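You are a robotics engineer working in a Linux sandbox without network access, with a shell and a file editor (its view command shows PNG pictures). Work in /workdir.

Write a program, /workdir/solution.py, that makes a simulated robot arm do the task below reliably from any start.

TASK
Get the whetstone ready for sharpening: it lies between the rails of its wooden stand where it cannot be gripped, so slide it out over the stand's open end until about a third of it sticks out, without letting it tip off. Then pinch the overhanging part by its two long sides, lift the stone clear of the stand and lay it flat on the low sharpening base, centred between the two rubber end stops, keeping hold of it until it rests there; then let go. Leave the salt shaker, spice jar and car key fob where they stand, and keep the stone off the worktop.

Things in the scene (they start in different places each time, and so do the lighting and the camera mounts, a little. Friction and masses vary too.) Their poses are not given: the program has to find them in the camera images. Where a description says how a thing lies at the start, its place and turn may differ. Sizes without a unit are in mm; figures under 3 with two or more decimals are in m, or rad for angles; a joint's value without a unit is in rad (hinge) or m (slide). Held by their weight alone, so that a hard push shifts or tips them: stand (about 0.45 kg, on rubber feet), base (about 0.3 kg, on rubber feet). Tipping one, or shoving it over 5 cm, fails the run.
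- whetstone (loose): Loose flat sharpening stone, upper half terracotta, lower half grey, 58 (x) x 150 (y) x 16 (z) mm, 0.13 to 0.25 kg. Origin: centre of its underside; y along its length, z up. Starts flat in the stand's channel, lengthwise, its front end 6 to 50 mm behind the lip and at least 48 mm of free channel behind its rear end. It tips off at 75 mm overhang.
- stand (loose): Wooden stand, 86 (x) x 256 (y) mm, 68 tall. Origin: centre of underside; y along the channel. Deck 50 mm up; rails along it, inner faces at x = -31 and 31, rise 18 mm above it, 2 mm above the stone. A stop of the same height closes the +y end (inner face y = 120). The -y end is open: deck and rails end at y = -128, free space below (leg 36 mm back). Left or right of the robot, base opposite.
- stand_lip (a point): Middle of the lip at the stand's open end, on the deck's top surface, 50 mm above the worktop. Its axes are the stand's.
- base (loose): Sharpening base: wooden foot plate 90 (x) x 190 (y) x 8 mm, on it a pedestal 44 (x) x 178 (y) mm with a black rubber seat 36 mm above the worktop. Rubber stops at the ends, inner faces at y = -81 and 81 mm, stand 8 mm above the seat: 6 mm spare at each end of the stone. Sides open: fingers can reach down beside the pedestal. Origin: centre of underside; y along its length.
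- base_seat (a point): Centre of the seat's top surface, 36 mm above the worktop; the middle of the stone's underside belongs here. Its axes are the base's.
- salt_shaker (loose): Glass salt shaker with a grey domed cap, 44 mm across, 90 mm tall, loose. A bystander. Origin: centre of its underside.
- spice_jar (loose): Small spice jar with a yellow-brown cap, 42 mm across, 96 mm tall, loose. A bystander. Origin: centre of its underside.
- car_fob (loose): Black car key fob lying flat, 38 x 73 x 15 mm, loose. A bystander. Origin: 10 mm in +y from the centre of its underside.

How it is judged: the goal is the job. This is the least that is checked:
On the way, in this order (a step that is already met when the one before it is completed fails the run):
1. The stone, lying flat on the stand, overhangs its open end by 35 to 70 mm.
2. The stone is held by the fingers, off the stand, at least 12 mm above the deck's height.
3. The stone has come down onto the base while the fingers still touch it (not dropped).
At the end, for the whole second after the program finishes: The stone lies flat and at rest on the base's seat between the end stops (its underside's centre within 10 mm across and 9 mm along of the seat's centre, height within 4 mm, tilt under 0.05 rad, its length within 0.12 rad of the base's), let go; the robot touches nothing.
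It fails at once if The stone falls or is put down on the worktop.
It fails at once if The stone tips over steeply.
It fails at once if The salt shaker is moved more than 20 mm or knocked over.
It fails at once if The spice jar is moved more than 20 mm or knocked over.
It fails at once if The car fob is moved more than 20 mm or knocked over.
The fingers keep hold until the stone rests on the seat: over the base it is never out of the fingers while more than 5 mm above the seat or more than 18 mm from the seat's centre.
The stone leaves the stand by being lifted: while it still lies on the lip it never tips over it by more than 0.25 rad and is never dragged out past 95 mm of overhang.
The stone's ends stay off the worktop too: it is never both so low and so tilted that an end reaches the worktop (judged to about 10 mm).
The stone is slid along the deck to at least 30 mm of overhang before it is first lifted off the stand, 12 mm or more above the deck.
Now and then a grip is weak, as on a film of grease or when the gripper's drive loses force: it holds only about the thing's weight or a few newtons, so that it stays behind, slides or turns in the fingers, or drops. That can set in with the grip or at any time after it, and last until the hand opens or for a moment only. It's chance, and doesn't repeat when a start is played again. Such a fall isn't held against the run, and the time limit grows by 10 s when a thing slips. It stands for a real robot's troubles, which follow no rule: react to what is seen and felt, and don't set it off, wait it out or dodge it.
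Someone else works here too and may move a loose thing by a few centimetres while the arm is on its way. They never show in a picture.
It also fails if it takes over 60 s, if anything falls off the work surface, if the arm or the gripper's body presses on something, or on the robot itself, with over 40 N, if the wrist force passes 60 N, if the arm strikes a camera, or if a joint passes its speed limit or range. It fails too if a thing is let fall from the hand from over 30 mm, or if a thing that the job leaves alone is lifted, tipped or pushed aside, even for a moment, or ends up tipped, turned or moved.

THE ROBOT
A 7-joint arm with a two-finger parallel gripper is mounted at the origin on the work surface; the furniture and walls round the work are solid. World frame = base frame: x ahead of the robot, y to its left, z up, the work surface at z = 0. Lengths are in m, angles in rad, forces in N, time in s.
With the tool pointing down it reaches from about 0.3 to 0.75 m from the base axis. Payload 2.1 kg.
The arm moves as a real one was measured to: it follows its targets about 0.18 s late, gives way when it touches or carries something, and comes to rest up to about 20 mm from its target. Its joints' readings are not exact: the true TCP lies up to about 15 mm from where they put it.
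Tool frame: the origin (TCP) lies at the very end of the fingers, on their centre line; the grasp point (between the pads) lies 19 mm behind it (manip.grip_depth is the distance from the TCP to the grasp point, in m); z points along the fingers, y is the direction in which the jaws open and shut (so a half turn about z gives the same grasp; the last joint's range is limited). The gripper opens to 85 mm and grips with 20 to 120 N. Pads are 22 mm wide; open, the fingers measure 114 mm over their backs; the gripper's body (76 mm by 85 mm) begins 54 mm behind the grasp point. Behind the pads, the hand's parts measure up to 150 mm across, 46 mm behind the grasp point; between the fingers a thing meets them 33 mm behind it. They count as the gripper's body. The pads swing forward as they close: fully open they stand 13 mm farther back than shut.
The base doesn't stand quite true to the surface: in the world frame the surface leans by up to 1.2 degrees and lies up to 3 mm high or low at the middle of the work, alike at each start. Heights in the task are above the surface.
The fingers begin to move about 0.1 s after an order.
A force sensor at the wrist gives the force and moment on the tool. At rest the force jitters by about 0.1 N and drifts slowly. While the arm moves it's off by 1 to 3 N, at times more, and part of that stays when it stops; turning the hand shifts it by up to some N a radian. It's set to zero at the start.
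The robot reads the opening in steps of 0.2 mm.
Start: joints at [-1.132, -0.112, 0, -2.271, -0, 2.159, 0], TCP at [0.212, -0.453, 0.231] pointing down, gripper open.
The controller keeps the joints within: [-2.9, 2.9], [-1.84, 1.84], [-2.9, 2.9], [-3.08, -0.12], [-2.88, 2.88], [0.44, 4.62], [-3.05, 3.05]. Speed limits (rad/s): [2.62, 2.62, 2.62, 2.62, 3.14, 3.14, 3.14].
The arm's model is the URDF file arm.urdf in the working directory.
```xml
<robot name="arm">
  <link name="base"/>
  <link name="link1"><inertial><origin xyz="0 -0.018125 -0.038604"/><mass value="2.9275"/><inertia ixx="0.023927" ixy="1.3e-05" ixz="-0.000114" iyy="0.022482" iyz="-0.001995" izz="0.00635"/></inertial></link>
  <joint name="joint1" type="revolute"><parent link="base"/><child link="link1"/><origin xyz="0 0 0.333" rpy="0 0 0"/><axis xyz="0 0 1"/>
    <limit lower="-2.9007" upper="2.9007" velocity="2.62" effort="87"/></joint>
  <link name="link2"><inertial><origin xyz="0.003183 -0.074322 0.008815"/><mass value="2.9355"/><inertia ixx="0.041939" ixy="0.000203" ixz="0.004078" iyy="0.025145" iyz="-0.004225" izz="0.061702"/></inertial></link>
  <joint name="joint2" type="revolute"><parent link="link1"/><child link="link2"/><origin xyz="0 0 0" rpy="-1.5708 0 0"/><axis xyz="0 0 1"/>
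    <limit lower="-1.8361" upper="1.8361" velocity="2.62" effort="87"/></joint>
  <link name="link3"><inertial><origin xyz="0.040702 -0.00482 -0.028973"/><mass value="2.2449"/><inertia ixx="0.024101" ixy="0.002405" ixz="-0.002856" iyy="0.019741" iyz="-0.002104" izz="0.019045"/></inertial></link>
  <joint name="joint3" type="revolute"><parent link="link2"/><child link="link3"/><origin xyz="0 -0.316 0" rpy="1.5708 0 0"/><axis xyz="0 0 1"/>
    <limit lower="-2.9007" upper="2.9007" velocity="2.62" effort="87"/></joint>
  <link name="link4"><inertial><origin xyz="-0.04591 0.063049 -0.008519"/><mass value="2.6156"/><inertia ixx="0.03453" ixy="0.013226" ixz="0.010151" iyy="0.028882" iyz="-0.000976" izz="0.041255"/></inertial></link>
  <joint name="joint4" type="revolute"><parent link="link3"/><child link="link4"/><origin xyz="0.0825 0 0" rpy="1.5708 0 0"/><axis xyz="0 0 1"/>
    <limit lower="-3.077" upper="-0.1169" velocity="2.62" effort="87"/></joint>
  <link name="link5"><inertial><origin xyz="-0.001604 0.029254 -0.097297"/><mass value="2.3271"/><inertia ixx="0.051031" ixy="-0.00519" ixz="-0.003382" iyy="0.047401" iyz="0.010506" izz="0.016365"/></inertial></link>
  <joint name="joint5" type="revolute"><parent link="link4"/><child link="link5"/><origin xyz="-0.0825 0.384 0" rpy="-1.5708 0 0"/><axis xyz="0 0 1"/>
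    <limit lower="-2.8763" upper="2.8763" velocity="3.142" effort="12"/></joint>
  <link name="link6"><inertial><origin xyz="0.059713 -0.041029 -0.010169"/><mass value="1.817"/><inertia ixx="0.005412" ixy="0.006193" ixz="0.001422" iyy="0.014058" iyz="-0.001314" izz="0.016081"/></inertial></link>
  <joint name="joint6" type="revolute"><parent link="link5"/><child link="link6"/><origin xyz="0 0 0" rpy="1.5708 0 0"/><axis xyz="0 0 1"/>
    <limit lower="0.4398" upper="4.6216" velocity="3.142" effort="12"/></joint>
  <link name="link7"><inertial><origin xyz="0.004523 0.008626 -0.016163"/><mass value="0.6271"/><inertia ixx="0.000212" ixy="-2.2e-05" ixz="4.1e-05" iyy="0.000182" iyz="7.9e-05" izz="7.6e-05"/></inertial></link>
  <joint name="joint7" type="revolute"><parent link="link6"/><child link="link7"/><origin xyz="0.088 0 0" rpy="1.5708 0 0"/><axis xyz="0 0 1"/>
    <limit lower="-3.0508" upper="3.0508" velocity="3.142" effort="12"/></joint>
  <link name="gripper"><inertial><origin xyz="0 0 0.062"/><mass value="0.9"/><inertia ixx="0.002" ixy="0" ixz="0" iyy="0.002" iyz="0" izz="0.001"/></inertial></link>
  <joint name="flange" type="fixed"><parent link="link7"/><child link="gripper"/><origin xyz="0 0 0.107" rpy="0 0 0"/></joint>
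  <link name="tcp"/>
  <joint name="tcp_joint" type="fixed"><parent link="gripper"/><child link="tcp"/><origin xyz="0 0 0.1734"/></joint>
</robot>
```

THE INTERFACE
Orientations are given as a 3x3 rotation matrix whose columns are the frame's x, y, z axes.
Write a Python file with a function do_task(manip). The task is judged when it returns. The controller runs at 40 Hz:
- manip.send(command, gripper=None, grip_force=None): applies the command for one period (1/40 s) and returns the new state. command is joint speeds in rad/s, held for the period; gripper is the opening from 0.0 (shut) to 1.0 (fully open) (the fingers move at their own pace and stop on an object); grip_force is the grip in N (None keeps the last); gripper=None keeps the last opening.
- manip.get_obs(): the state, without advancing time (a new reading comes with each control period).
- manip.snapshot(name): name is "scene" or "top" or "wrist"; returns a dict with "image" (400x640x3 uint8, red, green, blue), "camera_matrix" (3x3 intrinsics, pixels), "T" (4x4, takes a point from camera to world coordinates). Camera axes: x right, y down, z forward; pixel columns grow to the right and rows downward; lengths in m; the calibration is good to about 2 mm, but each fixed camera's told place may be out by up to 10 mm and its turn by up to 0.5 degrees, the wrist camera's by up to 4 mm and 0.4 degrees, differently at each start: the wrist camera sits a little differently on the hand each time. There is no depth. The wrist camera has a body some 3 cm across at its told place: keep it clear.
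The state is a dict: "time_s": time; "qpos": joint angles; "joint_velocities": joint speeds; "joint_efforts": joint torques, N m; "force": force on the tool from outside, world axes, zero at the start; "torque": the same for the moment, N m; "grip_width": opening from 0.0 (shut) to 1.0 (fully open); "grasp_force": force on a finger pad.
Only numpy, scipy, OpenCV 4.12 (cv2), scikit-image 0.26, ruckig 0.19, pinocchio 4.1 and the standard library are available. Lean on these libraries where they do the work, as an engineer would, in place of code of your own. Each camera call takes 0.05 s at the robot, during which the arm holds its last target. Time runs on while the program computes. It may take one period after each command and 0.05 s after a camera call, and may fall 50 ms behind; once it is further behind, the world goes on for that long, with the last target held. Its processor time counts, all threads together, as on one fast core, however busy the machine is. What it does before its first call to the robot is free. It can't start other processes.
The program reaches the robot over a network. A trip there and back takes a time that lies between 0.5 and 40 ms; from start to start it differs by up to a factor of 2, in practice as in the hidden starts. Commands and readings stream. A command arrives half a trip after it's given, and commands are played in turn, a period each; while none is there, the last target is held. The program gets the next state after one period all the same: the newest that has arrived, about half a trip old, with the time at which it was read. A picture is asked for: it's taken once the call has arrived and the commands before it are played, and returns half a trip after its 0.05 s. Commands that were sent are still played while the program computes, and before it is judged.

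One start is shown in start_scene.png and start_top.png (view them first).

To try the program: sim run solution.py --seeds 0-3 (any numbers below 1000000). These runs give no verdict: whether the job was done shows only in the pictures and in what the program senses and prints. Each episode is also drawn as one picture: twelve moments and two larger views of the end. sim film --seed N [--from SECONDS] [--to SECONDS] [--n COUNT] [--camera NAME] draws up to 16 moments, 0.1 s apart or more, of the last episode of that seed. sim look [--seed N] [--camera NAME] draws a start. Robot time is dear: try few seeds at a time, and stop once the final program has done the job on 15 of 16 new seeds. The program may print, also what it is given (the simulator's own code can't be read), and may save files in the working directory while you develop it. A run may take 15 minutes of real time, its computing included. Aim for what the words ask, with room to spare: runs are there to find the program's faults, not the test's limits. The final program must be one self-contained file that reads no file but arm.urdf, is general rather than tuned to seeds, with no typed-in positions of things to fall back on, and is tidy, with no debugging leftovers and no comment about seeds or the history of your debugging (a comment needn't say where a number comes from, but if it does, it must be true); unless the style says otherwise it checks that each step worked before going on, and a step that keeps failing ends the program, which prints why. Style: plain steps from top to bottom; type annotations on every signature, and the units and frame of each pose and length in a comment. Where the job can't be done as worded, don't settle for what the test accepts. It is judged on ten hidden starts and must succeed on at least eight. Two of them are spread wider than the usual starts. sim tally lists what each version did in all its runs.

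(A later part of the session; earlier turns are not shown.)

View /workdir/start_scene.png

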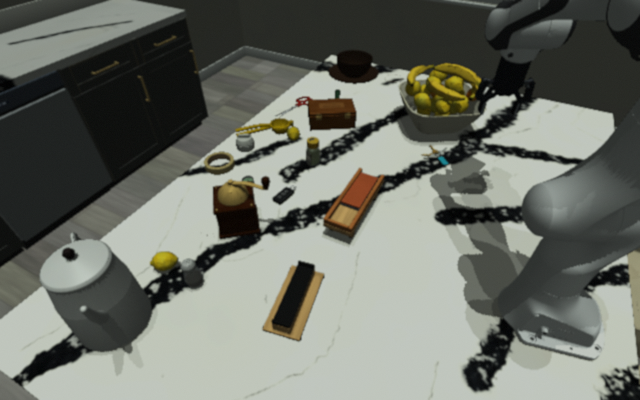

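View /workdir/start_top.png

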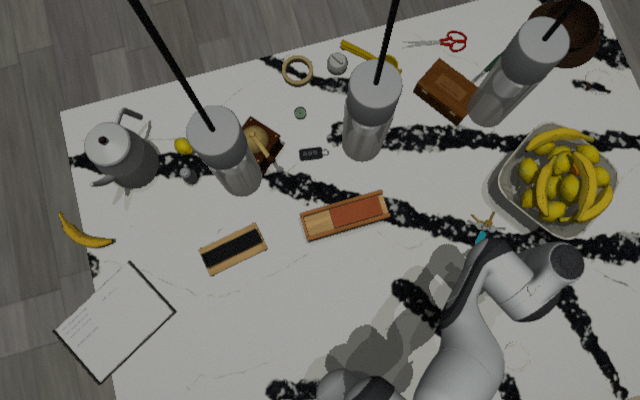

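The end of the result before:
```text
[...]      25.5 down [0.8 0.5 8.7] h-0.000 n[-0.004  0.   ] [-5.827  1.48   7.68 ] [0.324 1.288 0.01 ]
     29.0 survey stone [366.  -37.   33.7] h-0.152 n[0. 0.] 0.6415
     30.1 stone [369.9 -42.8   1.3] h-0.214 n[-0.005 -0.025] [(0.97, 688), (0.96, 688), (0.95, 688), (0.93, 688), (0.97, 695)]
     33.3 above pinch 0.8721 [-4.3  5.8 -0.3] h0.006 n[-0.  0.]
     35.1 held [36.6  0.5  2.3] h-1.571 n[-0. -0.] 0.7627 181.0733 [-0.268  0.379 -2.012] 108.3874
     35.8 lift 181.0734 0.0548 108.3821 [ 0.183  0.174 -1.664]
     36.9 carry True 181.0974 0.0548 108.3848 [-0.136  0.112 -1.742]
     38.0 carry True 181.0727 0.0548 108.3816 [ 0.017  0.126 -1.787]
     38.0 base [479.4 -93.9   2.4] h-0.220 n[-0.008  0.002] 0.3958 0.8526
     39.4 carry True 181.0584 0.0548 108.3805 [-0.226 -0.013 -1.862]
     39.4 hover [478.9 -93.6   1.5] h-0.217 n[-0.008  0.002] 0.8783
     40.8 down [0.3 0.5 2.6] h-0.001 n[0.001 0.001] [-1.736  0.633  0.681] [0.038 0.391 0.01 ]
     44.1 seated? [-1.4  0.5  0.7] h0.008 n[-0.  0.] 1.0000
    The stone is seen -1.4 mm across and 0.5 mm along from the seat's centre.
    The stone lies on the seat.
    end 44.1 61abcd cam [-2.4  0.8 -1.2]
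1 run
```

```bash
cd /workdir; python3 - <<'E'
import pickle,numpy as np
L=pickle.load(open('data/run_61abcd.pkl','rb'))['log']
for l in L:
    o=l[2]
    if np.linalg.norm(o['force'])>9: print(round(o['time_s'],2),o['force'].round(0),round(o['grip_width']*85,1),round(o['grasp_force']))
E
```

```text
9.86 [-5. -4. 13.] -0.0 7
25.2 [-6.  2. 17.] 57.9 13
25.23 [-11.   3.  20.] 57.9 16
25.25 [-6.  2.  8.] 57.9 7
25.27 [-6.  1. 10.] 57.9 8
25.3 [-6.  1.  9.] 57.9 8
25.32 [-6.  2.  8.] 57.9 7
25.35 [-6.  1.  8.] 57.9 7
25.38 [-6.  2.  7.] 57.9 7
25.4 [-6.  2.  8.] 57.9 7
25.43 [-6.  1.  8.] 57.9 7
25.45 [-6.  2.  7.] 57.9 7
25.48 [-6.  1.  8.] 57.9 7
25.5 [-6.  1.  8.] 57.9 7
25.52 [-6.  2.  8.] 57.9 7
25.55 [-6.  1.  8.] 57.9 7
25.57 [-6.  1.  8.] 57.9 7
25.6 [-6.  1.  8.] 57.9 7
40.45 [-6.  2. 12.] 54.8 110
```

```bash
cd /workdir; python3 - <<'E'
import ast,re
s=open('solution.py').read();t=ast.parse(s)
for n in ast.walk(t):
    if isinstance(n,ast.FunctionDef):
        if n.returns is None or any(a.annotation is None and a.arg!='self' for a in n.args.args): print('annot',n.name)
names=[n.name for n in t.body if isinstance(n,(ast.FunctionDef,ast.ClassDef))]+re.findall(r'\b[A-Z][A-Z_]{2,}\b',s)+['product','deque','Callable','Any']
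print({n for n in names if len(re.findall(r'\b'+n+r'\b',s))<2}, 'note' in s, 'seed' in s, max(map(len,s.split('\n'))))
E
sim run solution.py --seeds 100-107 | cut -c1-190
```

```text
{'INTER_LINEAR', 'BORDER_REPLICATE', 'TM_CCORR', 'do_task'} False False 117
seed 100: ran (28.25 s, 1.54 s of it while the program computed)
  peaks (forces smoothed over 0.04 s; joint_speed as a share of its limit): {'wrist_N': 7.53, 'joint_speed': 0.55}
  printed:
    The stone overhangs by 54 mm.
    The stone is seen 0.3 mm across and -0.2 mm along from the seat's centre.
    The stone lies on the seat.
seed 101: ran (36.86 s, 1.56 s of it while the program computed)
  peaks (forces smoothed over 0.04 s; joint_speed as a share of its limit): {'wrist_N': 6.84, 'joint_speed': 0.53}
  printed:
    The stone overhangs by 54 mm.
    The grip is weak.
    The stone overhangs by 55 mm.
    The stone is seen 1.0 mm across and -1.2 mm along from the seat's centre.
    The stone lies on the seat.
seed 102: ran (27.77 s, 1.41 s of it while the program computed)
  peaks (forces smoothed over 0.04 s; joint_speed as a share of its limit): {'wrist_N': 7.88, 'joint_speed': 0.56}; upsets: ['base was moved 26 mm at 2.5 s']
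  printed:
    The stone overhangs by 53 mm.
    The stone is seen 1.0 mm across and -0.2 mm along from the seat's centre.
    The stone lies on the seat.
seed 103: ran (29.91 s, 1.46 s of it while the program computed)
  peaks (forces smoothed over 0.04 s; joint_speed as a share of its limit): {'wrist_N': 10.84, 'joint_speed': 0.55}; upsets: ['base was moved 18 mm at 3.1 s']
  printed:
    The stone overhangs by 51 mm.
    The stone is seen 1.3 mm across and -1.4 mm along from the seat's centre.
    The stone lies on the seat.
seed 104: ran (27.49 s, 1.4 s of it while the program computed)
  peaks (forces smoothed over 0.04 s; joint_speed as a share of its limit): {'wrist_N': 6.85, 'joint_speed': 0.55}
  printed:
    The stone overhangs by 53 mm.
    The stone is seen -0.0 mm across and -0.4 mm along from the seat's centre.
    The stone lies on the seat.
seed 105: ran (29.07 s, 1.49 s of it while the program computed)
  peaks (forces smoothed over 0.04 s; joint_speed as a share of its limit): {'wrist_N': 8.17, 'joint_speed': 0.55}; upsets: ['base was moved 29 mm at 19.4 s']
  printed:
    The stone overhangs by 54 mm.
    The stone is seen 0.9 mm across and 0.0 mm along from the seat's centre.
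    The stone lies on the seat.
seed 106: ran (30.47 s, 1.38 s of it while the program computed)
  peaks (forces smoothed over 0.04 s; joint_speed as a share of its limit): {'wrist_N': 7.96, 'joint_speed': 0.52}
  printed:
    The stone overhangs by 55 mm.
    The stone is seen 0.8 mm across and -0.9 mm along from the seat's centre.
    The stone lies on the seat.
seed 107: ran (28.02 s, 1.42 s of it while the program computed)
  peaks (forces smoothed over 0.04 s; joint_speed as a share of its limit): {'wrist_N': 7.31, 'joint_speed': 0.55}
  printed:
    The stone overhangs by 55 mm.
    The stone is seen 1.0 mm across and -1.5 mm along from the seat's centre.
    The stone lies on the seat.
seed 100 drawn, picture: /workdir/pics/film_68_100.png
seed 101 drawn, picture: /workdir/pics/film_68_101.png
seed 102 drawn, picture: /workdir/pics/film_68_102.png
seed 103 drawn, picture: /workdir/pics/film_68_103.png
seed 104 drawn, picture: /workdir/pics/film_68_104.png
seed 105 drawn, picture: /workdir/pics/film_68_105.png
seed 106 drawn, picture: /workdir/pics/film_68_106.png
seed 107 drawn, picture: /workdir/pics/film_68_107.png
8 run
```

View /workdir/pics/film_68_101.png

```bash
cd /workdir; sim run solution.py --seeds 108-115 | cut -c1-190
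```

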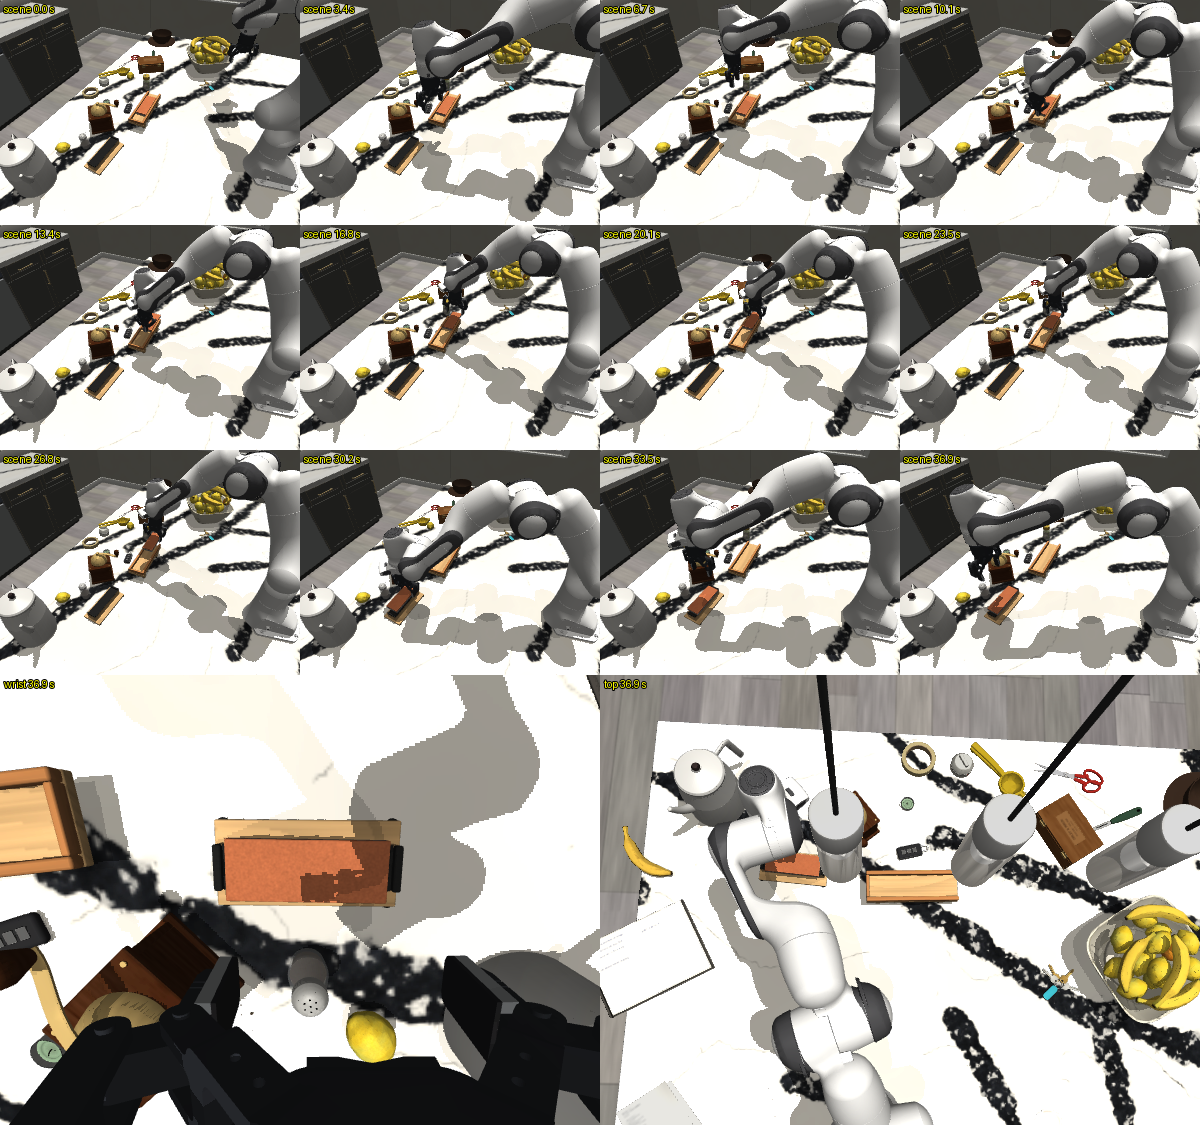

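```text
seed 108: ran (16.16 s, 1.23 s of it while the program computed)
  peaks (forces smoothed over 0.04 s; joint_speed as a share of its limit): {'wrist_N': 7.47, 'joint_speed': 0.48}; upsets: ['base was moved 27 mm at 2.5 s']
  printed:
    Stopped: the hand bumped into something.
seed 109: ran (36.29 s, 1.52 s of it while the program computed)
  peaks (forces smoothed over 0.04 s; joint_speed as a share of its limit): {'wrist_N': 11.75, 'joint_speed': 0.54}
  printed:
    The stone overhangs by 52 mm.
    The grip is weak.
    The stone overhangs by 53 mm.
    The stone is seen 1.2 mm across and -1.5 mm along from the seat's centre.
    The stone lies on the seat.
seed 110: ran (29.77 s, 1.43 s of it while the program computed)
  peaks (forces smoothed over 0.04 s; joint_speed as a share of its limit): {'wrist_N': 9.27, 'joint_speed': 0.55}
  printed:
    The stone overhangs by 54 mm.
    The stone is seen 1.0 mm across and -0.4 mm along from the seat's centre.
    The stone lies on the seat.
seed 111: ran (27.95 s, 1.51 s of it while the program computed)
  peaks (forces smoothed over 0.04 s; joint_speed as a share of its limit): {'wrist_N': 7.62, 'joint_speed': 0.55}
  printed:
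    The stone overhangs by 54 mm.
    The stone is seen -1.1 mm across and -0.9 mm along from the seat's centre.
    The stone lies on the seat.
seed 112: ran (27.64 s, 1.43 s of it while the program computed)
  peaks (forces smoothed over 0.04 s; joint_speed as a share of its limit): {'wrist_N': 7.79, 'joint_speed': 0.55}
  printed:
    The stone overhangs by 53 mm.
    The stone is seen -0.2 mm across and -0.5 mm along from the seat's centre.
    The stone lies on the seat.
seed 113: ran (27.76 s, 1.42 s of it while the program computed)
  peaks (forces smoothed over 0.04 s; joint_speed as a share of its limit): {'wrist_N': 6.63, 'joint_speed': 0.54}
  printed:
    The stone overhangs by 54 mm.
    The stone is seen -0.1 mm across and -1.1 mm along from the seat's centre.
    The stone lies on the seat.
seed 114: ran (35.97 s, 1.38 s of it while the program computed)
  peaks (forces smoothed over 0.04 s; joint_speed as a share of its limit): {'wrist_N': 7.11, 'joint_speed': 0.53}
  printed:
    The stone overhangs by 53 mm.
    The grip is weak.
    The stone overhangs by 53 mm.
    The stone is seen 1.4 mm across and -0.8 mm along from the seat's centre.
    The stone lies on the seat.
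seed 115: ran (30.36 s, 1.43 s of it while the program computed)
  peaks (forces smoothed over 0.04 s; joint_speed as a share of its limit): {'wrist_N': 7.09, 'joint_speed': 0.53}
  printed:
    The stone overhangs by 54 mm.
    The stone is seen 1.2 mm across and -1.1 mm along from the seat's centre.
    The stone lies on the seat.
seed 108 drawn, picture: /workdir/pics/film_76_108.png
seed 109 drawn, picture: /workdir/pics/film_76_109.png
seed 110 drawn, picture: /workdir/pics/film_76_110.png
seed 111 drawn, picture: /workdir/pics/film_76_111.png
seed 112 drawn, picture: /workdir/pics/film_76_112.png
seed 113 drawn, picture: /workdir/pics/film_76_113.png
seed 114 drawn, picture: /workdir/pics/film_76_114.png
seed 115 drawn, picture: /workdir/pics/film_76_115.png
8 run
```

```bash
cd /workdir; sim film --seed 108 --from 13.2 --to 15.4 --n 8 --camera wrist; sim film --seed 108 --from 13.2 --to 15.4 --n 8; ls -t pics | head -2; python3 -c "
import cv2,numpy as np,glob,os
f=sorted(glob.glob('pics/part_*_108.png'));cv2.imwrite('m.png',np.vstack([cv2.imread(x) for x in f]))"
```

View /workdir/m.png

View /workdir/pics/film_76_108.png

```text
picture: /workdir/pics/part_3_108.png
picture: /workdir/pics/part_4_108.png
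part_4_108.png
part_3_108.png
```

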